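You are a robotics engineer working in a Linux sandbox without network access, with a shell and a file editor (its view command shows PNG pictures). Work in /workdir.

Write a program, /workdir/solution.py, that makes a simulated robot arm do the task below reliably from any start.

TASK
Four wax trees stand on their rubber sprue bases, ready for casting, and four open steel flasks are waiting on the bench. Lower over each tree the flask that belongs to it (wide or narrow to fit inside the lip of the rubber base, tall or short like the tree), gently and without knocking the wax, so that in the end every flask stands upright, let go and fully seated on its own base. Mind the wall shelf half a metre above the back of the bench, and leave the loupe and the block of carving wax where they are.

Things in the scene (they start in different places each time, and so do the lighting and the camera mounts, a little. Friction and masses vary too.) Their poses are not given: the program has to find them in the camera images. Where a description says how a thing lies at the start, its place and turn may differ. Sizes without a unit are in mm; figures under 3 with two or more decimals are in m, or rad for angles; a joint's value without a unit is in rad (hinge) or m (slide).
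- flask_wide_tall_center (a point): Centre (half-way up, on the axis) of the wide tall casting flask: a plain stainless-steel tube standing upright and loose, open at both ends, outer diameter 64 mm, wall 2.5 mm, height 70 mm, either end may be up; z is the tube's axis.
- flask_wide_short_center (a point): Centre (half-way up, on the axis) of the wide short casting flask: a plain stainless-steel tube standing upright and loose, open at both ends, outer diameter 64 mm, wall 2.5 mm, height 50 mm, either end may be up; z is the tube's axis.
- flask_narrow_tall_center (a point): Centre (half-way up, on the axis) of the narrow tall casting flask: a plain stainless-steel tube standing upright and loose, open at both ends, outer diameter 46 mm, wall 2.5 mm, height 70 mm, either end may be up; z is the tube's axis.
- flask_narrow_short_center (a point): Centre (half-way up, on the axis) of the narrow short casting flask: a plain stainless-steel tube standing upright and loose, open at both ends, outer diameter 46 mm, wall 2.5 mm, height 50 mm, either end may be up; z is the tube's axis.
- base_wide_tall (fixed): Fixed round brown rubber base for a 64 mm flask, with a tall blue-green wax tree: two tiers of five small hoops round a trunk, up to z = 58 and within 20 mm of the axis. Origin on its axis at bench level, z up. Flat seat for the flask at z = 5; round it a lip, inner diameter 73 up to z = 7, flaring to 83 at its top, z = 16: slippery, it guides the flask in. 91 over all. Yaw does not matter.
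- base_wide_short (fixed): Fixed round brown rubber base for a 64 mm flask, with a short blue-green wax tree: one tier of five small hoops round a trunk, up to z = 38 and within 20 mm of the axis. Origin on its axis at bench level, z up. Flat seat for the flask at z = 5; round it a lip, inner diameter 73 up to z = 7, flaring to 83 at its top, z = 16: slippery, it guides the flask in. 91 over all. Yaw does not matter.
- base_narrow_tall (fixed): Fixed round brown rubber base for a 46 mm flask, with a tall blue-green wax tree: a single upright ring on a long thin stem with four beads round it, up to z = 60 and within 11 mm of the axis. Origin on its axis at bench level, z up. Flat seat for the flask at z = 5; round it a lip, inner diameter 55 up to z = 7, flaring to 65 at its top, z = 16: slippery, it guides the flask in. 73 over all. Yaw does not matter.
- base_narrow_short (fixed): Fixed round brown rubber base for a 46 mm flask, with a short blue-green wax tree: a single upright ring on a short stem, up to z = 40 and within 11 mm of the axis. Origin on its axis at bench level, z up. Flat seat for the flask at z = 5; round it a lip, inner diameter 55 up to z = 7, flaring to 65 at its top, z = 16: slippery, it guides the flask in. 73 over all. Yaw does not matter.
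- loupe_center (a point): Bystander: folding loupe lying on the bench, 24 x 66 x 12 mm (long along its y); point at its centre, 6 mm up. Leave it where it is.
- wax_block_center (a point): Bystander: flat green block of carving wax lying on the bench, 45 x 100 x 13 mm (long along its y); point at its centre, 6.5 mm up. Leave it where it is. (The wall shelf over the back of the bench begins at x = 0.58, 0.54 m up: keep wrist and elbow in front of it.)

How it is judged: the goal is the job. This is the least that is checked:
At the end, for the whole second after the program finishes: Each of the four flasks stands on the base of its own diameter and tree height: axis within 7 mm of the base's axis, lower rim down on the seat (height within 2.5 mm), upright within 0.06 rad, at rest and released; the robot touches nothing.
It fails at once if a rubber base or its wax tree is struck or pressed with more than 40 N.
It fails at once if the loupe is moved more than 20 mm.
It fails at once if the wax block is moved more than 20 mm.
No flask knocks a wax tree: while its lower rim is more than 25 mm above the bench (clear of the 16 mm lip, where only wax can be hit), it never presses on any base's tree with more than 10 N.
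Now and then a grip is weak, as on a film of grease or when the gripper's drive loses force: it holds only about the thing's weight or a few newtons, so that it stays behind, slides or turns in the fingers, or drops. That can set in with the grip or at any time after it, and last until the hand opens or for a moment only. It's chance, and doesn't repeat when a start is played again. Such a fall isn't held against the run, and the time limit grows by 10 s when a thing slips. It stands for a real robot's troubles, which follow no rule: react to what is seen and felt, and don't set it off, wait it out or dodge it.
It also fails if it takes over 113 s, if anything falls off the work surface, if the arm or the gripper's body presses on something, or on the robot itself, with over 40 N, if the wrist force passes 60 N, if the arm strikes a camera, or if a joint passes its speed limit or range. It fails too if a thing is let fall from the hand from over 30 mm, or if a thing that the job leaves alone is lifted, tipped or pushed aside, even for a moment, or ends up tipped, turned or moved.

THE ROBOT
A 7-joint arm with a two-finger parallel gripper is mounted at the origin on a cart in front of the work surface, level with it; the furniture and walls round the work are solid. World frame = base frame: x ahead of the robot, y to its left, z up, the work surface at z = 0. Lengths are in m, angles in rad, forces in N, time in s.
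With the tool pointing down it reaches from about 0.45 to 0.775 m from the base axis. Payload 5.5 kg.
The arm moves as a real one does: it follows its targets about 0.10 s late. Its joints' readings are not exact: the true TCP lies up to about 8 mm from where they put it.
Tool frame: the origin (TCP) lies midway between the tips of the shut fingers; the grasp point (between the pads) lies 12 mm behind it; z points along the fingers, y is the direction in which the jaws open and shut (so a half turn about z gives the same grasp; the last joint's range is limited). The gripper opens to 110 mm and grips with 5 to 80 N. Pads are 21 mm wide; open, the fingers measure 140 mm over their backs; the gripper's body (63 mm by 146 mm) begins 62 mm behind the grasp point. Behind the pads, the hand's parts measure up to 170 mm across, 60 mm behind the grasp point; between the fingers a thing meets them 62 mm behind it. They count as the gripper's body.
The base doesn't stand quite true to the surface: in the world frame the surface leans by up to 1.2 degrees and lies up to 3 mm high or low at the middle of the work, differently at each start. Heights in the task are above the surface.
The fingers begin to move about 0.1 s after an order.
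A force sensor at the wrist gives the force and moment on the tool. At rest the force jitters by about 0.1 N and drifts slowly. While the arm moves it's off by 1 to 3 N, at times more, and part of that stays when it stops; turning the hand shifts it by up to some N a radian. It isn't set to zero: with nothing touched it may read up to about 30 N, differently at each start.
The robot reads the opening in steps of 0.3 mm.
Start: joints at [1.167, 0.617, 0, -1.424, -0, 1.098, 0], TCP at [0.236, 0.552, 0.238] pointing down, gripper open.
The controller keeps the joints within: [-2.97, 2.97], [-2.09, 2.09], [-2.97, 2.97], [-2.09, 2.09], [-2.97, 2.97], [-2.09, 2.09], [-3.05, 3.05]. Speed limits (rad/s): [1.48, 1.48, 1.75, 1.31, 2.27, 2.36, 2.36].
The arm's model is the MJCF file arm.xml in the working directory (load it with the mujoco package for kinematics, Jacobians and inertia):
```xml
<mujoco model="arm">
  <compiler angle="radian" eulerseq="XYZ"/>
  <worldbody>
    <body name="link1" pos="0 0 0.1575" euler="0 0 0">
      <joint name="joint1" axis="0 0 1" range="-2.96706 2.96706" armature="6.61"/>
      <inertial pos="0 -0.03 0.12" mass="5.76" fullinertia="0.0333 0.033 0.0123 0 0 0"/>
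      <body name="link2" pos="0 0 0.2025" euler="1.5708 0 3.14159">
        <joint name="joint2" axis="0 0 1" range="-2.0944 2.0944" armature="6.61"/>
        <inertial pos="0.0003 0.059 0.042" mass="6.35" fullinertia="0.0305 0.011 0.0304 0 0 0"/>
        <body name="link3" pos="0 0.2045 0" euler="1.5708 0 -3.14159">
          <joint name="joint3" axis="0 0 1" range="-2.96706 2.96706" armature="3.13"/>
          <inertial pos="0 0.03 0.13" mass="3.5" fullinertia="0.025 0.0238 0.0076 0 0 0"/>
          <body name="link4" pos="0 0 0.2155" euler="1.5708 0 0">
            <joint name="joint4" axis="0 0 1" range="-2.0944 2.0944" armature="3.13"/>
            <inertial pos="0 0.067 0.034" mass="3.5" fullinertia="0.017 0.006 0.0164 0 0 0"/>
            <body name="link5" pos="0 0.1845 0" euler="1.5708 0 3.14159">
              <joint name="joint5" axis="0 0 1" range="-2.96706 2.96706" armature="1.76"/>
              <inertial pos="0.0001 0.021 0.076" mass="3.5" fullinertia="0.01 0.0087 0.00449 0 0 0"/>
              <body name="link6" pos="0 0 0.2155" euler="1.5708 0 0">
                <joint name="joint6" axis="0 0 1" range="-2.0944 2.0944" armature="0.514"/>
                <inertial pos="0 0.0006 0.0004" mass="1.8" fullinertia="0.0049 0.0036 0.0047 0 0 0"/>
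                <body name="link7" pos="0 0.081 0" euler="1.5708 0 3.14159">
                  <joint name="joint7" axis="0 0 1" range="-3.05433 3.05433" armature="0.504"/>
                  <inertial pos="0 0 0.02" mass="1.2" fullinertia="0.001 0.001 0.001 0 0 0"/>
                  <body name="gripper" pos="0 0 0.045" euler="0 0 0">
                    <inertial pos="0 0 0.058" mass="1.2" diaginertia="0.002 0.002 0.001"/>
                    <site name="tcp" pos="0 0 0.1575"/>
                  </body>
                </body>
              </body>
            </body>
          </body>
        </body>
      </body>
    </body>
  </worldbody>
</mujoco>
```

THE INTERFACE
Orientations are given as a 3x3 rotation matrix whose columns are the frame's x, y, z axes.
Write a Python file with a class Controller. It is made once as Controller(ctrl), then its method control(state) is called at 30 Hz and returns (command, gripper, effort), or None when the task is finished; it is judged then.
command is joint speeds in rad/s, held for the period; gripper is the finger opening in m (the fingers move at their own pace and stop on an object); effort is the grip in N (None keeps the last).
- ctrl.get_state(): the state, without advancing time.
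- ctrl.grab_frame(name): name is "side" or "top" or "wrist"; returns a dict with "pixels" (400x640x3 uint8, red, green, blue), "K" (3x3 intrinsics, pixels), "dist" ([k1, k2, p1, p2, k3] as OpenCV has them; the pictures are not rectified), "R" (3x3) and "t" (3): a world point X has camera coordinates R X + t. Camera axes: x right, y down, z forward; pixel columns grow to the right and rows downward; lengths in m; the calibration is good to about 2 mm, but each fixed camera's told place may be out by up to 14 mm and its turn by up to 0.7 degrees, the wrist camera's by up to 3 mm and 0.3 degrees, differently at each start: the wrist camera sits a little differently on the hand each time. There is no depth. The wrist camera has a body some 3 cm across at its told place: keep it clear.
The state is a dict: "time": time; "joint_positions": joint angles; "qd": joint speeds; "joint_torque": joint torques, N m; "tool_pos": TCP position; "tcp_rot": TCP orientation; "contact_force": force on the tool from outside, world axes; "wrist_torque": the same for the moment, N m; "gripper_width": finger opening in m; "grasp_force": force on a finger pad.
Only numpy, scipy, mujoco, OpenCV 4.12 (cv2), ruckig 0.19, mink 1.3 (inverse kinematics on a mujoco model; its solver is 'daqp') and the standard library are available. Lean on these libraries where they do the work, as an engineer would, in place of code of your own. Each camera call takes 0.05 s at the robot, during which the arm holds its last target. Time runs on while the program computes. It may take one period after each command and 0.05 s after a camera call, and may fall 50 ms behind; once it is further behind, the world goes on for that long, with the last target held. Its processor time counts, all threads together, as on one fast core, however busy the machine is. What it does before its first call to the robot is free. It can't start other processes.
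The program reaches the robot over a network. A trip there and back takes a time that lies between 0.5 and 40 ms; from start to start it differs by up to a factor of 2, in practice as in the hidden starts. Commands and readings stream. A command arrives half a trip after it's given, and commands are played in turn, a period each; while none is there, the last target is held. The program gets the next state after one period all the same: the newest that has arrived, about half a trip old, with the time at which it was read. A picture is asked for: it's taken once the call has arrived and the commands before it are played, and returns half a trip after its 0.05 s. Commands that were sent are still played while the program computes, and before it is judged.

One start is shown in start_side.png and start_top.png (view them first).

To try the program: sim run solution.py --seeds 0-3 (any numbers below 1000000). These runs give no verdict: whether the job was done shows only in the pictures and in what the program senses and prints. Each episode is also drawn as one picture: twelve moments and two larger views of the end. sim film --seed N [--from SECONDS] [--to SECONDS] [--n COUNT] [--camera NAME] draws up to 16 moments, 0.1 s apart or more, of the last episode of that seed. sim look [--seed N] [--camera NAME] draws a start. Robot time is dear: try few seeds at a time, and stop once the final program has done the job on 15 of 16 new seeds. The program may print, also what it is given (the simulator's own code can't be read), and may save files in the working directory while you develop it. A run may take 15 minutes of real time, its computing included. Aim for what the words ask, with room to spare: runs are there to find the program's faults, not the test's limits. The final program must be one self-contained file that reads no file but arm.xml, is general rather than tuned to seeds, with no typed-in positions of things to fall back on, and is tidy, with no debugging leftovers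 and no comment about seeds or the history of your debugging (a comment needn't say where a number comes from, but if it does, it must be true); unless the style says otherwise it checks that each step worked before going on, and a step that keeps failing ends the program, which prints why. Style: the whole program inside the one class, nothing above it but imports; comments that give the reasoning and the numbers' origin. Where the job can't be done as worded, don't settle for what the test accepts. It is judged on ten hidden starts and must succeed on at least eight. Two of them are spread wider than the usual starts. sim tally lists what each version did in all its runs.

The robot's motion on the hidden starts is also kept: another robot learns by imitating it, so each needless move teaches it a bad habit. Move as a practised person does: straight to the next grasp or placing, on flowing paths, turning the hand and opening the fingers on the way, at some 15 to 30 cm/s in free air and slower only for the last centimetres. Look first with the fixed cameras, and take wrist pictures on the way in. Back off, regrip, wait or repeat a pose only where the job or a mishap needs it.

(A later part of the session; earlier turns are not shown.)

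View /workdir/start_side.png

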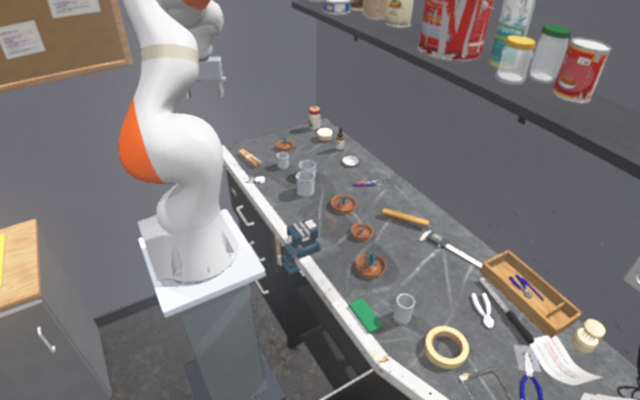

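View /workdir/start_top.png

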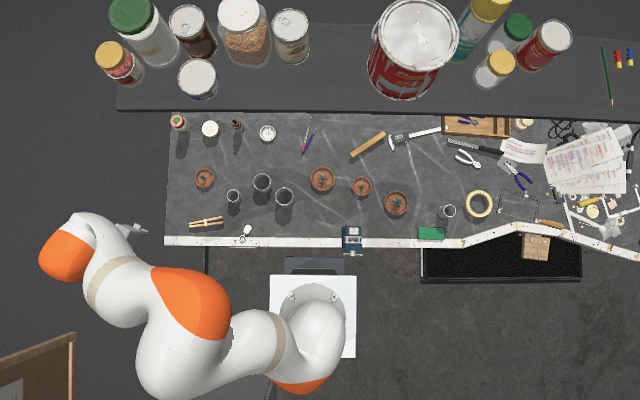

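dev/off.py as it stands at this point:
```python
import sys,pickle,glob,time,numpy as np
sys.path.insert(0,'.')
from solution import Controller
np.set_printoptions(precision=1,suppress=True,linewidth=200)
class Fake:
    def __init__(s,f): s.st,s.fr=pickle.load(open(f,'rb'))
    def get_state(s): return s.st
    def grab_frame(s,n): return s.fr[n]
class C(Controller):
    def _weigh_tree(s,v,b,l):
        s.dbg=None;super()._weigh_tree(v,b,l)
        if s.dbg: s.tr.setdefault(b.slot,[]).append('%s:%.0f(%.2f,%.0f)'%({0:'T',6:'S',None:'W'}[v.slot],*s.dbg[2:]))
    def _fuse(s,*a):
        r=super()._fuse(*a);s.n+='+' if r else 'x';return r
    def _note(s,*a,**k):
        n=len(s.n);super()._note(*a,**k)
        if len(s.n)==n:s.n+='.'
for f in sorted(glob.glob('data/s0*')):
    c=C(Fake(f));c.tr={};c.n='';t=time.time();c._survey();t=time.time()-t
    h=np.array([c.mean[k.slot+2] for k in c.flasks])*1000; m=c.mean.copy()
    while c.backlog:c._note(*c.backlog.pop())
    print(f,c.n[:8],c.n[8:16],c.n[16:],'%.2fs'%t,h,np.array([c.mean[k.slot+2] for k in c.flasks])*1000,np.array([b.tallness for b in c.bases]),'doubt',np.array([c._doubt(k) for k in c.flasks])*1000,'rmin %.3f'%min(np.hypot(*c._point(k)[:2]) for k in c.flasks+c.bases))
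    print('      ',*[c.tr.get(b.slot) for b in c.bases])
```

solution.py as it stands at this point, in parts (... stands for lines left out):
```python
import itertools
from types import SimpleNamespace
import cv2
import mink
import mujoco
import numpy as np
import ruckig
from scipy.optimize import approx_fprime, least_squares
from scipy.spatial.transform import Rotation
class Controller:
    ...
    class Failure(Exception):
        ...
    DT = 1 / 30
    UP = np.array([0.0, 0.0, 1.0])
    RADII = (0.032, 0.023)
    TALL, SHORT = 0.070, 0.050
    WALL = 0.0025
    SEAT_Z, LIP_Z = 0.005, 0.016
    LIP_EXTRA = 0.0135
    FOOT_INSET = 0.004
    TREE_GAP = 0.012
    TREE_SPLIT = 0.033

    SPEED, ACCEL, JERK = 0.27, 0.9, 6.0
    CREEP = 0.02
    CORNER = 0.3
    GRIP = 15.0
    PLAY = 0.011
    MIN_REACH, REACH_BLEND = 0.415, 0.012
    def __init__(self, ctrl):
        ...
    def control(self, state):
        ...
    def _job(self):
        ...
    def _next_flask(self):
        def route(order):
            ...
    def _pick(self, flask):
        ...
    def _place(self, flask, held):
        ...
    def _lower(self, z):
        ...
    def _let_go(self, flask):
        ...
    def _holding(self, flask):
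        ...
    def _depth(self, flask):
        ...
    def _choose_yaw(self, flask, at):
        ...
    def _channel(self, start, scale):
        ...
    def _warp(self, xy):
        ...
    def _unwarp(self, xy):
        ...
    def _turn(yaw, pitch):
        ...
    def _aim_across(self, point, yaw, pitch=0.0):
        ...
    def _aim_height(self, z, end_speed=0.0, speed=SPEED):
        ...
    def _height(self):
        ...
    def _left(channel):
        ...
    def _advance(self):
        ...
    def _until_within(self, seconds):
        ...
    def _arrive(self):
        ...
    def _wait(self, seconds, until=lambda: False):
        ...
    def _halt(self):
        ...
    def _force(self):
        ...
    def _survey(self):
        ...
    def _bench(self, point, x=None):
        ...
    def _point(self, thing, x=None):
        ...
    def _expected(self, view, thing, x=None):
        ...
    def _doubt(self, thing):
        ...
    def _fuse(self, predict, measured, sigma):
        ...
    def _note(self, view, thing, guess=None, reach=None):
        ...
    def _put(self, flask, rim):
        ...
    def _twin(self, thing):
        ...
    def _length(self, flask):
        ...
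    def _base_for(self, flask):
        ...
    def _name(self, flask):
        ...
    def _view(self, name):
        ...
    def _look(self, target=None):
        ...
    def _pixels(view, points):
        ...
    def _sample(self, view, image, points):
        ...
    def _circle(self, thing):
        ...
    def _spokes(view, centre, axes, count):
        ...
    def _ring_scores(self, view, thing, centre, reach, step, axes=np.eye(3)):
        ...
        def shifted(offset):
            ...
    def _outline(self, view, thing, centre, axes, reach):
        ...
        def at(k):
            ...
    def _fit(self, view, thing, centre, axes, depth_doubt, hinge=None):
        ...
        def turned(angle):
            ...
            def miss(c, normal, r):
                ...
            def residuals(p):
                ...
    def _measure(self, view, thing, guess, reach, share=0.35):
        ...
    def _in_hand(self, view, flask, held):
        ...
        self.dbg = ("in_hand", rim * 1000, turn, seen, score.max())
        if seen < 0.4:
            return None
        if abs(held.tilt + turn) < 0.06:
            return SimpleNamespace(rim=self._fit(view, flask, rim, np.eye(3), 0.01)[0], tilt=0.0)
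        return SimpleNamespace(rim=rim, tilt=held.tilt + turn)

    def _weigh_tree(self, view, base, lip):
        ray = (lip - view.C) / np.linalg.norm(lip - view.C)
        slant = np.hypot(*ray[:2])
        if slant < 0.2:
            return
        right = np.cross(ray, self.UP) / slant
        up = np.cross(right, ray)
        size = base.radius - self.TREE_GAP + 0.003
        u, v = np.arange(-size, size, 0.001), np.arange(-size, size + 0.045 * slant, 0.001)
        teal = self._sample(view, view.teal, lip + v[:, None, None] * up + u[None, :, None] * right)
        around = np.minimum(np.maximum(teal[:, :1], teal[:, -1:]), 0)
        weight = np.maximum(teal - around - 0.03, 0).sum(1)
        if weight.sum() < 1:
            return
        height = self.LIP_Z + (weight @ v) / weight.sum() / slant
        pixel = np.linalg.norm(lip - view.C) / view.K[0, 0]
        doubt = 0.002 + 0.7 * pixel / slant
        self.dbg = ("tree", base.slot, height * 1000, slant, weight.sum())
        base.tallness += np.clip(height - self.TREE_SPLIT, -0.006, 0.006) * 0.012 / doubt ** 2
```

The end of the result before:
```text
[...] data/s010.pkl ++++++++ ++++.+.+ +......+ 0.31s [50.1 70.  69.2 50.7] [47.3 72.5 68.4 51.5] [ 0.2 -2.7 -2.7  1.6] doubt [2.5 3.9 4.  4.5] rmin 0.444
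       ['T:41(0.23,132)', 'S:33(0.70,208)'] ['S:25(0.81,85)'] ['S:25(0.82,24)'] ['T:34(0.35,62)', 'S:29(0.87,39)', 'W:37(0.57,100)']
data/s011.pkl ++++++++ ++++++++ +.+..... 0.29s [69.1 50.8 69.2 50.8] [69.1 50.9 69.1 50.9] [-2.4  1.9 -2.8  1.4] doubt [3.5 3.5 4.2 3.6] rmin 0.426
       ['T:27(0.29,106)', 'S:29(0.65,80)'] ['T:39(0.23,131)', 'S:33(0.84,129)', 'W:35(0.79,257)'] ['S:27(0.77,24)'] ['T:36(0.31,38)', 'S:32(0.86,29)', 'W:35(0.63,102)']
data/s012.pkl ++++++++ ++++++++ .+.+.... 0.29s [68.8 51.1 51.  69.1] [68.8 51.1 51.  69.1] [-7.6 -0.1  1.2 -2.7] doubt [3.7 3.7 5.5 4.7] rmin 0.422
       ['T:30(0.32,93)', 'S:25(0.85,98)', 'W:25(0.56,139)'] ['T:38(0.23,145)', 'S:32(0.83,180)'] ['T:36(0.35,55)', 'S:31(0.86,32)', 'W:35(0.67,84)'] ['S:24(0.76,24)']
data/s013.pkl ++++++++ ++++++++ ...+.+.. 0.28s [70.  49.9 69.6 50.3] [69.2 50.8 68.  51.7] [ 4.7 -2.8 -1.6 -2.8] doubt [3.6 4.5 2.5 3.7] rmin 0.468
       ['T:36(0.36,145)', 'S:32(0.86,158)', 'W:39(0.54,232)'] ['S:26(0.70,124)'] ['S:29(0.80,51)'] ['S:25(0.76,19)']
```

```bash
cd /workdir; cat > dev/tree.py <<'E'
import sys,pickle,glob,time,numpy as np,cv2
sys.path.insert(0,'.')
from solution import Controller
class Fake:
    def __init__(s,f): s.st,s.fr=pickle.load(open(f,'rb'))
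    def get_state(s): return s.st
    def grab_frame(s,n): s.last=s.fr[n];return s.fr[n]
class C(Controller):
    def _view(s,n):
        v=super()._view(n);v.rgb=s.ctrl.last['pixels'];return v
    def _weigh_tree(s,view,base,lip):
        if view.slot!=6:return
        ray=(lip-view.C)/np.linalg.norm(lip-view.C);slant=np.hypot(*ray[:2]);right=np.cross(ray,s.UP)/slant;up=np.cross(right,ray)
        u=np.arange(-30,30)*.001;z=np.arange(80,0,-1)*.001
        P=lip+((z-0.016)*slant)[:,None,None]*up+u[None,:,None]*right
        a=s._sample(view,view.rgb,P);t=s._sample(view,view.teal,P)
        t=cv2.morphologyEx(t,cv2.MORPH_TOPHAT,np.ones((1,19 if base.radius<0.03 else 41)))
        t=np.dstack([np.clip(t*1500,0,255).astype('u1')]*3);t[[20,40],::4]=(255,0,0)
        s.ims[base.slot]=np.hstack([a,t])
rows=[]
for f in sorted(glob.glob('data/s0*')):
    c=C(Fake(f));c.ims={};c._survey()
    rows.append(np.hstack([c.ims.get(b.slot,np.zeros((80,120,3),'u1')) for b in c.bases]))
cv2.imwrite('pics/a.png',cv2.resize(np.hstack([np.vstack(rows[:7]),np.vstack(rows[7:])]),None,fx=2,fy=2)[...,::-1])
E
python dev/tree.py
```

View /workdir/pics/a.png

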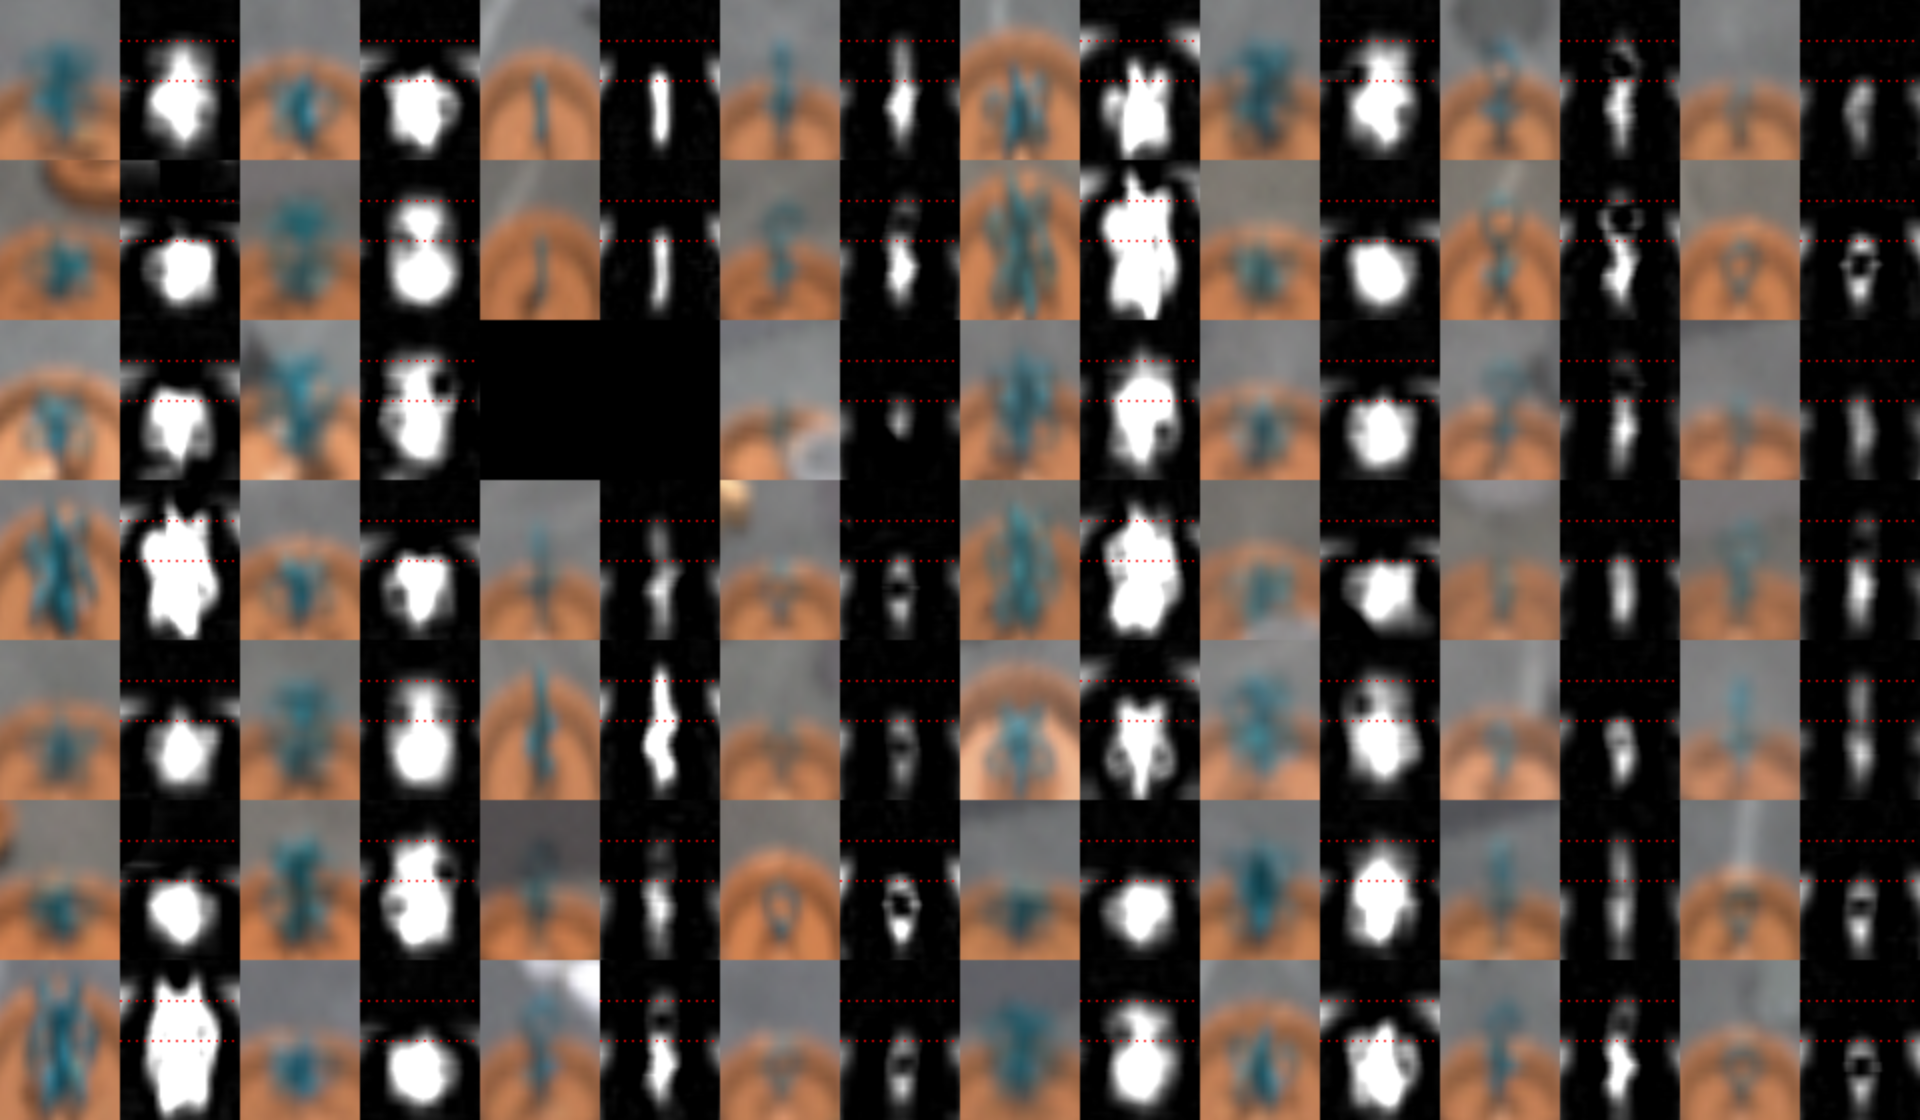

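```bash
cd /workdir; python - <<'E'
s=open('solution.py').read()
i=s.index('    def _weigh_tree')
s=s[:i]+'''    def _weigh_tree(self, view, base, lip):
        ray = (lip - view.C) / np.linalg.norm(lip - view.C)
        slant = np.hypot(*ray[:2])
        if slant < 0.25 or view is self.top:
            return
        right = np.cross(ray, self.UP) / slant
        up = np.cross(right, ray)
        half = round(1000 * (base.radius - self.TREE_GAP))
        overhang = (0.022 if base.radius == self.RADII[0] else 0.006) * (1 - slant)
        u, v = np.arange(-2 * half, 2 * half + 1) / 1000, np.arange(0, 0.06 * slant + overhang, 0.001)
        teal = self._sample(view, view.teal, lip + v[:, None, None] * up + u[None, :, None] * right)
        thin = cv2.morphologyEx(teal, cv2.MORPH_TOPHAT, np.ones((1, 2 * half + 1), np.uint8))
        wax = np.minimum(thin, teal) > 0.04 if view.slot is None else thin > 0.014
        rows = np.flatnonzero(wax[:, half + half // 3:-half - half // 3].any(1))
        if len(rows) < 8:
            return
        height = self.LIP_Z + (v[rows[-1]] - overhang) / slant
        pixel = np.linalg.norm(lip - view.C) / view.K[0, 0]
        doubt = (0.001 + 0.005 * (1 - slant) + pixel) / slant
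        self.dbg = ("tree", base.slot, height * 1000, slant, doubt * 1000)
        base.tallness += np.clip(height - self.TREE_SPLIT, -0.01, 0.01) * 0.02 / doubt ** 2
'''
s=s.replace('TREE_SPLIT = 0.033','TREE_SPLIT = 0.050')
open('solution.py','w').write(s)
E
OMP_NUM_THREADS=1 python dev/off.py | grep -v ^data
cat > dev/wrap.py <<'E'

_Base=Controller
class Controller(_Base):
    def __init__(s,ctrl):
        import pickle
        s.log=[];s.frames=[];s.notes=[]
        outer=s
        class Spy:
            def get_state(_): return ctrl.get_state()
            def grab_frame(_,n):
                f=ctrl.grab_frame(n);outer.frames.append((n,len(outer.log),f));return f
        np.set_printoptions(precision=1,suppress=True,linewidth=200)
        super().__init__(Spy())
    def __setattr__(s,k,v):
        if k=='dbg': s.say(*['%.3f'%a if isinstance(a,float) else a for a in v])
        else: object.__setattr__(s,k,v)
    def say(s,*a): s.notes.append('%6.2f f%d '%(s.state['time'],len(s.frames)-1)+' '.join(map(str,a)))
    def _measure(s,view,thing,guess,reach,*a):
        r=super()._measure(view,thing,guess,reach,*a)
        if not a: s.say('measure','base' if thing.is_base else 'flask',thing.slot,guess*1000,None if r is None else (r-guess)*1000)
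        return r
    def _pick(s,f):
        s.say('PICK',s._name(f),np.array([b.tallness for b in s.bases]),np.array([s.mean[k.slot+2] for k in s.flasks])*1000)
        r=yield from super()._pick(f);s.say('picked',r and r.rim*1000,s.state['gripper_width']);return r
    def _place(s,f,h):
        r=yield from super()._place(f,h);s.say('placed',r)
        if not r: print('%.1f NOT PLACED'%s.state['time'],s._name(f))
        return r
    def _lower(s,z,*a):
        n=len(s.log);r=yield from super()._lower(z,*a);s.say('lowered: tcp-goal %.1f'%(1000*(s.state['tool_pos'][2]-z)));return r
    def control(s,st):
        import pickle,traceback
        try: r=super().control(st)
        except Exception: traceback.print_exc();print(traceback.format_exc());r=None
        s.log.append((st,[*s.across.inp.current_position,s._height()],s.opening))
        if r is None or st['time']>110 and len(s.log)%30==0:
            name='data/run_%d.pkl'%(int(abs(s.frames[0][2]['t'][1])*1e7)%1000000)
            pickle.dump((s.log,s.frames,s.notes),open(name,'wb'));print(name,[f.done for f in s.flasks],[f.tries for f in s.flasks])
        return r
E
cat > dev/go.sh <<'E'
#!/bin/bash
cd /workdir; cat solution.py dev/wrap.py $2 > dev/logged.py; sim run dev/logged.py --seeds $1 > dev/out.txt; cat dev/out.txt
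python - <<'P'
import re,os
t=open('/workdir/dev/out.txt').read()
for blk in re.split(r'(?m)^(?=seed \d+:)',t):
    m=re.match(r'seed (\d+):.*?(data/run_\d+.pkl)',blk,re.S)
    if m: os.rename(m[2],'data/r%03d.pkl'%int(m[1]))
P
E
chmod +x dev/go.sh; cat > dev/notes.py <<'E'
import pickle,sys
for a in sys.argv[1:]:
    print('==',a);print('\n'.join(n for n in pickle.load(open('data/r%03d.pkl'%int(a),'rb'))[2]))
E
dev/go.sh 0; python dev/notes.py 0
```

```text
       ['S:59(0.86,7)', 'W:62(0.66,7)'] ['S:41(0.77,7)'] ['S:46(0.68,8)'] ['S:63(0.82,7)']
       ['S:45(0.81,7)'] ['S:63(0.85,7)', 'W:64(0.59,8)'] ['S:45(0.66,9)'] ['S:63(0.83,7)', 'W:63(0.76,5)']
       ['S:42(0.76,7)'] ['S:63(0.83,7)'] None ['S:42(0.87,7)', 'W:39(0.61,7)']
       ['S:60(0.64,9)'] ['S:41(0.78,7)'] ['S:60(0.84,7)', 'W:62(0.78,5)'] ['S:43(0.82,7)']
       ['S:44(0.79,7)'] ['S:62(0.85,7)', 'W:61(0.65,7)'] ['S:67(0.61,10)'] ['S:44(0.81,7)', 'W:39(0.77,5)']
       ['S:45(0.86,7)', 'W:43(0.65,7)'] ['S:63(0.80,7)'] ['S:61(0.88,7)', 'W:69(0.51,10)'] ['S:41(0.68,8)']
       ['S:63(0.64,9)'] ['S:43(0.84,7)', 'W:38(0.74,6)'] ['S:66(0.80,7)'] ['S:45(0.80,7)']
       ['S:43(0.66,8)'] ['S:61(0.84,7)'] ['S:64(0.76,7)'] ['S:41(0.82,7)']
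       ['S:63(0.60,10)'] ['S:39(0.81,7)'] ['S:65(0.66,9)'] ['S:42(0.71,8)']
       ['S:63(0.76,7)'] ['S:42(0.80,7)'] ['S:63(0.82,7)'] ['S:44(0.86,7)', 'W:39(0.63,7)']
       ['S:62(0.70,8)'] ['S:38(0.81,7)'] ['S:43(0.82,7)'] ['S:64(0.87,7)', 'W:66(0.57,8)']
       ['S:41(0.65,9)'] ['S:63(0.84,7)', 'W:60(0.79,5)'] ['S:41(0.77,7)'] ['S:64(0.86,7)', 'W:62(0.63,7)']
       ['S:43(0.85,7)', 'W:38(0.56,8)'] ['S:60(0.83,7)'] ['S:64(0.86,7)', 'W:61(0.67,6)'] ['S:42(0.76,7)']
       ['S:60(0.86,7)', 'W:62(0.54,9)'] ['S:42(0.70,8)'] ['S:62(0.80,7)'] ['S:40(0.76,7)']
seed 0: ran (31.57 s, 0.24 s of it while the program computed)
  peaks (forces smoothed over 0.04 s; joint_speed as a share of its limit): {'wrist_N': 32.98, 'joint_speed': 0.85}
  printed:
    26.5 NOT PLACED wide tall
    Stopped: flask not found
    data/run_431726.pkl [np.True_, False, np.True_, np.True_] [1, 2, 1, 1]
seed 0 drawn, picture: /workdir/pics/film_18_0.png
1 run
== 0
  0.00 f2 tree 15 59.009 0.857 6.793
  0.00 f2 tree 18 40.593 0.771 7.090
  0.00 f2 tree 21 45.681 0.676 8.129
  0.00 f2 tree 24 63.417 0.821 6.824
  0.00 f2 PICK narrow short [ 3.9 -3.7 -1.3  4.3] [50.8 69.1 69.2 50.8]
  0.61 f2 tree 15 62.234 0.660 6.517
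  1.89 f3 tree 24 68.456 0.581 7.029
  2.26 f4 measure flask 36 [528.5 135.4  55.3] [0.2 0.6 2. ]
  2.38 f4 tree 24 66.009 0.477 9.490
  3.41 f5 in_hand [  1.2  -1.5 -27.3] -0.026 0.698 0.7979523
  3.41 f5 picked [  2.   -1.6 -26.3] 0.045216
  5.69 f6 tree 21 44.228 0.405 12.095
  5.69 f6 in_hand [  1.1  -1.6 -27.4] -0.024 0.406 0.7389305
  5.69 f6 measure base 21 [ 398.1 -317.5   17.7] [ 1.6 -1.9  1.2]
  7.38 f6 lowered: tcp-goal -2.4
  7.58 f7 measure flask 36 [ 399.8 -319.4   57.9] [-0.4  0.1 -1.4]
  7.58 f7 placed True
  7.58 f7 PICK narrow tall [ 8.6 -3.7 -2.1 10.6] [50.3 69.6 69.4 50.6]
  8.69 f8 measure flask 33 [ 521.2 -445.8   70.5] [ 0.  -0.5  0.6]
  9.81 f9 in_hand [ -0.2  -1.5 -34.9] 0.043 0.479 0.57274044
  9.81 f9 picked [  0.3  -1.5 -35.1] 0.046472
 12.82 f10 tree 24 60.164 0.314 17.185
 12.82 f10 in_hand [ -0.   -1.5 -35. ] 0.031 0.406 0.549829
 12.82 f10 measure base 24 [406.1 198.5  21.6] [-2.4  1.1 -1.3]
 12.97 f10 tree 18 39.406 0.711 5.310
 13.01 f10 tree 15 60.123 0.588 7.100
 14.34 f10 lowered: tcp-goal 1.8
 14.51 f11 measure flask 33 [403.7 199.6  79.2] [-1.1 -0.9  2.8]
 14.51 f11 placed True
 14.51 f11 PICK wide short [ 12.6 -10.8  -2.1  11.2] [49.5 70.4 70.2 50. ]
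 15.80 f12 measure flask 27 [493.   41.7  54.4] [-0.5  0.1  0.9]
 15.98 f12 tree 18 39.611 0.621 6.374
 16.95 f13 in_hand [  0.7  -1.6 -28.2] -0.028 0.521 0.67326826
 16.95 f13 picked [  0.6  -1.6 -27.8] 0.06468399999999999
 18.03 f14 tree 18 32.359 0.355 14.510
 18.03 f14 in_hand [  0.7  -1.6 -28.1] -0.036 0.438 0.6334903
 18.03 f14 measure base 18 [508.6 -81.8  19.2] [-1.  -1.  -1.3]
 19.22 f14 lowered: tcp-goal 2.7
 19.38 f15 measure flask 27 [507.5 -82.8  56.9] [-0.5 -0.1  2.7]
 19.38 f15 placed True
 19.38 f15 PICK wide tall [ 12.6 -16.7  -2.1  11.2] [50.  70.  70.3 49.9]
 20.63 f16 measure flask 30 [ 492.5 -263.6   71.7] [ 0.5 -0.   1.3]
 20.82 f16 tree 18 42.167 0.480 9.454
 21.75 f17 in_hand [  1.2  -1.6 -34.4] -0.023 0.396 0.47346509
 21.75 f17 picked [  0.   0. -34.] 0.063114
 24.77 f18 tree 15 58.637 0.291 18.939
 24.77 f18 in_hand [  1.3  -1.6 -33.7] 0.031 0.250 0.41652504
 24.77 f18 measure base 15 [453.6 383.2  23.8] [-2.6  0.5  0.5]
 26.32 f18 lowered: tcp-goal 0.9
 26.52 f19 measure flask 30 [451.  383.7  83.3] None
 26.52 f19 placed False
 27.17 f19 PICK wide tall [ 13.1 -18.5  -2.1  11.2] [49.8 70.3 70.3 49.9]
 30.17 f20 measure flask 30 [ 492.5 -263.6   71.6] None
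```

```bash
cd /workdir; cat > dev/fr.py <<'E'
import pickle,sys,cv2,numpy as np
log,fr,notes=pickle.load(open('data/r%03d.pkl'%int(sys.argv[1]),'rb'))
ids=[int(a) for a in sys.argv[2:]];ims=[]
for i in ids:
    im=fr[i][2]['pixels'].copy();cv2.putText(im,'f%d'%i,(5,20),0,0.7,(255,255,0),2);ims.append(im)
while len(ims)%3:ims.append(0*ims[0])
cv2.imwrite('pics/a.png',np.vstack([np.hstack(ims[i:i+3]) for i in range(0,len(ims),3)])[...,::-1])
E
cat > dev/tr.py <<'E'
import pickle,sys,numpy as np
np.set_printoptions(precision=1,suppress=True,linewidth=200)
log,fr,notes=pickle.load(open('data/r%03d.pkl'%int(sys.argv[1]),'rb'))
for a,b in zip(sys.argv[2::2],sys.argv[3::2]):
  for st,x,w in log:
    if float(a)<=st['time']<=float(b): print('%.2f'%st['time'],st['tool_pos']*1000,'cmd z %.1f'%(x[4]*1000),st['contact_force']-log[0][0]['contact_force'],'%.1f/%.0f %.1f'%(st['gripper_width']*1000,w*1000,st['grasp_force']))
  print()
E
python dev/fr.py 0 5 6 7 9 10 11 17 18 19; python dev/tr.py 0 2.7 3.9 6.3 7.7 13.7 14.7 25.6 26.6
```

View /workdir/pics/a.png

```text
2.71 [528.2 136.3 109.8] cmd z 82.3 [ 0.7 -0.3  1.6] 68.1/68 0.0
2.74 [528.6 136.1 105.4] cmd z 74.9 [1.  0.5 1. ] 68.1/68 0.0
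2.77 [528.8 136.1 100. ] cmd z 67.4 [1.2 0.4 0.6] 68.1/68 0.0
2.81 [528.9 136.1  93.9] cmd z 60.2 [0.6 0.  1. ] 68.1/68 0.0
2.84 [528.9 136.   87.3] cmd z 53.5 [ 0.2 -0.1  1.1] 68.1/68 0.0
2.88 [528.9 136.1  80.2] cmd z 47.4 [ 0.6 -0.5  0.4] 68.1/68 0.0
2.91 [528.8 136.1  73. ] cmd z 42.2 [ 0.7 -0.5 -0.3] 68.1/68 0.0
2.94 [528.8 136.   65.8] cmd z 38.0 [ 1.1  0.7 -0.7] 68.1/68 0.0
2.98 [528.7 136.1  59. ] cmd z 34.8 [ 0.6 -0.2 -0.8] 68.1/68 0.0
3.01 [528.7 136.   52.6] cmd z 32.6 [-0.8 -1.1 -1.2] 68.1/68 0.0
3.04 [528.6 136.   47. ] cmd z 31.2 [ 0.1 -0.  -0.9] 68.1/68 0.0
3.08 [528.5 136.   42.1] cmd z 30.5 [ 0.4  0.8 -1.4] 68.1/68 0.0
3.11 [528.5 136.   38.2] cmd z 30.3 [ 0.9  0.8 -1.9] 68.1/68 0.0
3.14 [528.5 136.   35.3] cmd z 30.3 [ 0.4  0.1 -1.6] 68.1/68 0.0
3.17 [528.4 136.   33.1] cmd z 30.3 [ 0.1 -0.1 -2. ] 68.1/0 0.0
3.21 [528.4 136.   31.8] cmd z 30.3 [ 0.  -0.2 -1.3] 68.1/0 0.0
3.24 [528.5 136.   31. ] cmd z 30.3 [ 0.3 -0.  -0.6] 68.1/0 0.0
3.27 [528.5 136.   30.6] cmd z 30.3 [ 0.3  0.1 -0.3] 68.1/0 0.0
3.31 [528.6 136.   30.4] cmd z 30.3 [ 0.4 -0.1 -0.2] 68.1/0 0.0
3.34 [528.6 136.   30.3] cmd z 30.3 [ 0.3 -0.  -0. ] 63.1/0 0.0
3.38 [528.6 136.   30.3] cmd z 30.3 [ 0.1 -0.1 -0. ] 53.7/0 0.0
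3.41 [528.6 136.   30.2] cmd z 30.3 [0.6 0.3 0.9] 45.2/0 15.0
3.52 [528.7 136.   30.3] cmd z 30.6 [0.  0.  0.3] 45.2/0 15.0
3.56 [528.7 136.   30.3] cmd z 31.3 [-0.1  0.   0.4] 45.2/0 15.0
3.59 [528.7 136.   30.3] cmd z 32.6 [-0.   0.1 -0.3] 45.2/0 15.0
3.62 [528.6 136.   30.3] cmd z 34.9 [ 0.1  0.1 -2. ] 45.2/0 15.0
3.66 [528.6 136.   30.5] cmd z 38.1 [ 0.1 -0.  -2.4] 45.2/0 15.0
3.69 [528.5 136.   31.1] cmd z 42.4 [ 0.3 -0.1 -2.7] 45.2/0 15.0
3.73 [528.5 136.   32.2] cmd z 47.6 [-0.2  0.  -3.1] 45.2/0 15.0
3.76 [528.5 136.   34. ] cmd z 53.8 [ 0.5  0.  -3.3] 45.2/0 15.0
3.79 [528.4 136.   36.6] cmd z 60.8 [ 0.3 -0.4 -3.6] 45.2/0 15.0
3.83 [528.4 136.   40.1] cmd z 68.3 [ 1.  -0.1 -3.7] 45.2/0 15.0
3.86 [528.4 135.9  44.6] cmd z 76.1 [ 0.5  0.1 -4. ] 45.2/0 15.0
3.89 [528.4 136.   50.1] cmd z 83.9 [ 0.6  0.1 -4.3] 45.2/0 15.0

6.31 [ 400.9 -317.5   81.1] cmd z 50.3 [ 3.6 -4.1 -1.6] 45.2/0 15.0
6.34 [ 400.9 -317.5   74. ] cmd z 46.1 [ 4.  -3.7 -1.5] 45.2/0 15.0
6.38 [ 400.9 -317.4   67.1] cmd z 42.8 [ 5.  -3.4 -2.8] 45.2/0 15.0
6.41 [ 400.8 -317.4   60.8] cmd z 40.6 [ 4.5 -3.2 -3.2] 45.2/0 15.0
6.44 [ 400.7 -317.3   55.1] cmd z 39.0 [ 4.2 -3.2 -3.9] 45.2/0 15.0
6.47 [ 400.7 -317.3   50.2] cmd z 38.0 [ 4.1 -3.1 -3.3] 45.2/0 15.0
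6.51 [ 400.7 -317.2   46.3] cmd z 37.2 [ 3.4 -3.7 -3.7] 45.2/0 15.0
6.54 [ 400.6 -317.2   43.3] cmd z 36.5 [ 4.1 -3.8 -3.2] 45.2/0 15.0
6.58 [ 400.7 -317.3   41. ] cmd z 35.9 [ 4.1 -3.4 -2.9] 45.2/0 15.0
6.61 [ 400.6 -317.3   39.4] cmd z 35.2 [ 4.4 -3.2 -2.5] 45.2/0 15.0
6.64 [ 400.7 -317.2   38.2] cmd z 34.5 [ 4.8 -3.4 -1.8] 45.2/0 15.0
6.67 [ 400.7 -317.3   37.2] cmd z 33.9 [ 4.7 -3.2 -1.5] 45.2/0 15.0
6.71 [ 400.8 -317.3   36.4] cmd z 33.2 [ 4.9 -3.1 -1.3] 45.2/0 15.0
6.74 [ 400.7 -317.3   35.7] cmd z 32.5 [ 4.6 -3.2 -1.4] 45.2/0 15.0
6.78 [ 400.8 -317.3   35. ] cmd z 31.9 [ 4.5 -3.4 -1.5] 45.2/0 15.0
6.81 [ 400.7 -317.4   34.3] cmd z 31.2 [ 4.7 -3.5 -1.5] 45.2/0 15.0
6.84 [ 400.8 -317.4   33.7] cmd z 30.5 [ 4.7 -3.3 -1.3] 45.2/0 15.0
6.88 [ 400.8 -317.3   33. ] cmd z 29.9 [ 4.7 -3.3 -1.1] 45.2/0 15.0
6.91 [ 400.8 -317.3   32.3] cmd z 29.2 [ 4.3 -3.  -1.1] 45.2/0 15.0
6.94 [ 400.8 -317.4   31.7] cmd z 28.5 [ 4.6 -3.1 -1.2] 45.2/0 15.0
6.97 [ 400.8 -317.4   31. ] cmd z 27.9 [ 4.6 -3.2 -1.2] 45.2/0 15.0
7.01 [ 400.7 -317.3   30.3] cmd z 27.2 [ 4.6 -3.3 -1.2] 45.2/0 15.0
7.04 [ 400.9 -317.4   29.8] cmd z 26.6 [ 4.7 -1.3 23.8] 45.2/0 15.0
7.08 [ 401.  -317.5   29.4] cmd z 26.2 [ 1.5  0.9 32.8] 45.2/0 15.0
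7.11 [ 401.1 -317.5   28.9] cmd z 26.2 [ 1.5  0.9 32.9] 45.2/0 15.0
7.14 [ 401.1 -317.5   28.3] cmd z 26.7 [ 2.   0.8 32.7] 45.2/0 15.0
7.17 [ 401.2 -317.6   27.7] cmd z 27.6 [ 2.1  0.8 32. ] 45.2/0 15.0
7.21 [ 401.2 -317.6   27.3] cmd z 28.5 [ 2.4  0.4 33.2] 45.2/0 15.0
7.24 [ 401.2 -317.6   27.2] cmd z 29.2 [ 2.6  0.5 32.2] 45.2/0 15.0
7.28 [ 401.2 -317.6   27.4] cmd z 29.7 [ 4.6 -1.8 15.5] 45.2/0 15.0
7.31 [ 401.1 -317.5   27.7] cmd z 29.8 [ 4.6 -2.9 -2.3] 45.2/0 15.0
7.34 [ 400.9 -317.4   28.1] cmd z 29.8 [ 4.7 -3.2 -1.8] 45.2/0 15.0
7.38 [ 400.8 -317.4   28.6] cmd z 29.8 [ 4.9 -3.1 -1.3] 45.2/62 15.0
7.41 [ 400.8 -317.4   29.1] cmd z 29.8 [ 4.5 -3.1 -1. ] 45.2/62 15.0
7.44 [ 400.8 -317.4   29.4] cmd z 29.8 [ 4.5 -3.1 -1.3] 45.2/62 15.0
7.47 [ 400.8 -317.3   29.6] cmd z 29.8 [ 4.8 -3.2 -1.5] 45.2/62 15.0
7.51 [ 400.8 -317.4   29.6] cmd z 29.8 [ 4.7 -3.1 -1.6] 45.2/62 15.0
7.54 [ 400.8 -317.3   29.7] cmd z 29.8 [ 4.9 -3.   0.1] 49.9/62 0.0
7.58 [ 400.8 -317.4   29.7] cmd z 29.8 [ 4.8 -3.2  0. ] 56.2/62 0.0
7.69 [ 400.8 -317.4   29.8] cmd z 30.1 [ 5.  -3.1 -0. ] 61.5/62 0.0

13.71 [403.5 201.1  57.1] cmd z 49.9 [ 4.2 -3.4 -3.4] 46.5/0 15.0
13.74 [403.5 201.1  54.7] cmd z 49.2 [ 4.3 -3.1 -2.7] 46.5/0 15.0
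13.78 [403.5 201.1  52.9] cmd z 48.5 [ 4.6 -3.5 -2.1] 46.5/0 15.0
13.81 [403.5 201.1  51.6] cmd z 47.9 [ 4.2 -3.5 -1.9] 46.5/0 15.0
13.84 [403.5 201.2  50.6] cmd z 47.2 [ 4.4 -3.5 -1.7] 46.5/0 15.0
13.88 [403.6 201.2  49.8] cmd z 46.5 [ 4.4 -3.1 -1.5] 46.5/0 15.0
13.91 [403.6 201.2  49.1] cmd z 45.9 [ 4.5 -3.4 -1.2] 46.5/0 15.0
13.94 [403.6 201.2  48.3] cmd z 45.2 [ 4.3 -3.3 -1.4] 46.5/0 15.0
13.97 [403.6 201.2  47.7] cmd z 44.5 [ 4.1 -3.3  0.2] 46.5/0 15.0
14.01 [403.6 201.2  47.1] cmd z 43.9 [ 2.6 -7.8 22.3] 46.5/0 15.0
14.04 [403.8 201.1  46.6] cmd z 43.5 [ 1.7 -8.6 33.3] 46.5/0 15.0
14.07 [403.9 201.1  46.1] cmd z 43.5 [ 1.5 -8.3 32.7] 46.5/0 15.0
14.11 [404.  201.2  45.4] cmd z 44.1 [ 2.  -8.2 33.3] 46.5/0 15.0
14.14 [404.  201.1  44.9] cmd z 44.9 [ 2.2 -8.1 32.4] 46.5/0 15.0
14.18 [404.  201.2  44.5] cmd z 45.8 [ 2.5 -8.1 32.8] 46.5/0 15.0
14.21 [404.  201.2  44.4] cmd z 46.6 [ 2.6 -8.2 33.7] 46.5/0 15.0
14.24 [404.  201.1  44.6] cmd z 47.0 [ 3.8 -7.1 17.8] 46.5/0 15.0
14.28 [403.9 201.2  44.9] cmd z 47.1 [ 5.  -3.3 -1.9] 46.5/0 15.0
14.31 [403.8 201.1  45.4] cmd z 47.1 [ 4.4 -3.1 -1.4] 46.5/0 15.0
14.34 [403.7 201.2  46. ] cmd z 47.1 [ 4.5 -3.3 -1.1] 46.5/62 15.0
14.38 [403.6 201.2  46.4] cmd z 47.1 [ 4.7 -3.5 -0.8] 46.5/62 15.0
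14.41 [403.7 201.2  46.7] cmd z 47.1 [ 4.8 -3.3 -1.1] 46.5/62 15.0
14.44 [403.7 201.2  46.9] cmd z 47.1 [ 4.8 -3.3 -1.4] 46.5/62 15.0
14.47 [403.7 201.2  47. ] cmd z 47.1 [ 4.7 -3.4 -1.3] 46.5/62 15.0
14.51 [403.7 201.2  47. ] cmd z 47.1 [ 4.8 -3.2  0.3] 51.2/62 0.0
14.63 [403.7 201.2  47.1] cmd z 47.4 [ 4.7 -3.5  0. ] 61.2/62 0.0
14.67 [403.7 201.2  47.1] cmd z 48.1 [ 4.7 -3.5  0.1] 61.5/62 0.0
14.70 [403.7 201.2  47.1] cmd z 49.5 [ 4.8 -3.5  0. ] 61.9/62 0.0

25.62 [450.7 383.5  64.4] cmd z 55.5 [ 5.  -3.7 -4.4] 63.1/0 15.0
25.65 [450.8 383.5  61.4] cmd z 54.8 [ 4.6 -3.3 -4.3] 63.1/0 15.0
25.68 [450.7 383.4  59.1] cmd z 54.1 [ 3.9 -3.2 -3.7] 63.1/0 15.0
25.72 [450.7 383.5  57.5] cmd z 53.5 [ 4.1 -3.  -3.2] 63.1/0 15.0
25.75 [450.8 383.5  56.3] cmd z 52.8 [ 4.4 -3.2 -2.2] 63.1/0 15.0
25.78 [450.8 383.6  55.4] cmd z 52.1 [ 4.8 -2.9 -2.4] 63.1/0 15.0
25.82 [450.8 383.5  54.6] cmd z 51.5 [ 4.5 -3.4 -2.3] 63.1/0 15.0
25.85 [450.9 383.6  53.9] cmd z 50.8 [ 4.8 -3.5 -2.1] 63.1/0 15.0
25.88 [450.9 383.6  53.3] cmd z 50.1 [ 4.7 -3.2 -2.2] 63.1/0 15.0
25.92 [450.9 383.6  52.6] cmd z 49.5 [ 4.8 -3.2 -2.3] 63.1/0 15.0
25.95 [450.9 383.6  51.9] cmd z 48.8 [ 4.9 -3.2 -1.8] 63.1/0 15.0
25.98 [450.9 383.6  51.4] cmd z 48.2 [ 2.7 -7.3 19.5] 63.1/0 15.0
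26.02 [451.  383.7  50.9] cmd z 47.8 [ 2.2 -8.1 22. ] 63.1/0 15.0
26.05 [451.2 383.7  50.5] cmd z 47.8 [  0.4 -10.   32.3] 63.1/0 15.0
26.08 [451.2 383.8  50. ] cmd z 48.3 [ 1.4 -8.4 33. ] 63.1/0 15.0
26.12 [451.4 383.8  49.6] cmd z 49.2 [ 2.2 -8.5 32.5] 63.1/0 15.0
26.15 [451.4 383.8  49.1] cmd z 50.1 [ 2.3 -8.3 32. ] 63.1/0 15.0
26.18 [451.4 383.9  49.1] cmd z 50.8 [ 2.3 -8.  32.3] 63.1/0 15.0
26.22 [451.4 383.8  49.2] cmd z 51.3 [ 4.2 -5.7 17.6] 63.1/0 15.0
26.25 [451.4 383.8  49.5] cmd z 51.4 [ 5.7 -2.8 -0.4] 63.1/0 15.0
26.28 [451.1 383.8  49.8] cmd z 51.4 [ 4.2 -3.3 -2.6] 63.1/0 15.0
26.32 [450.9 383.6  50.2] cmd z 51.4 [ 4.5 -3.6 -2.4] 63.1/80 15.0
26.35 [450.9 383.6  50.7] cmd z 51.4 [ 4.8 -3.5 -1.9] 63.1/80 15.0
26.38 [450.9 383.7  51. ] cmd z 51.4 [ 4.6 -3.7 -2.1] 63.1/80 15.0
26.42 [451.  383.6  51.1] cmd z 51.4 [ 4.8 -3.5 -2.2] 63.1/80 15.0
26.45 [450.9 383.6  51.2] cmd z 51.4 [ 4.7 -3.4 -2.2] 63.1/80 15.0
26.48 [450.9 383.6  51.3] cmd z 51.4 [ 4.8 -3.4  0.3] 67.8/80 0.0
26.52 [451.  383.6  51.3] cmd z 51.3 [ 4.6 -3.2  0.1] 74.1/80 0.0
```

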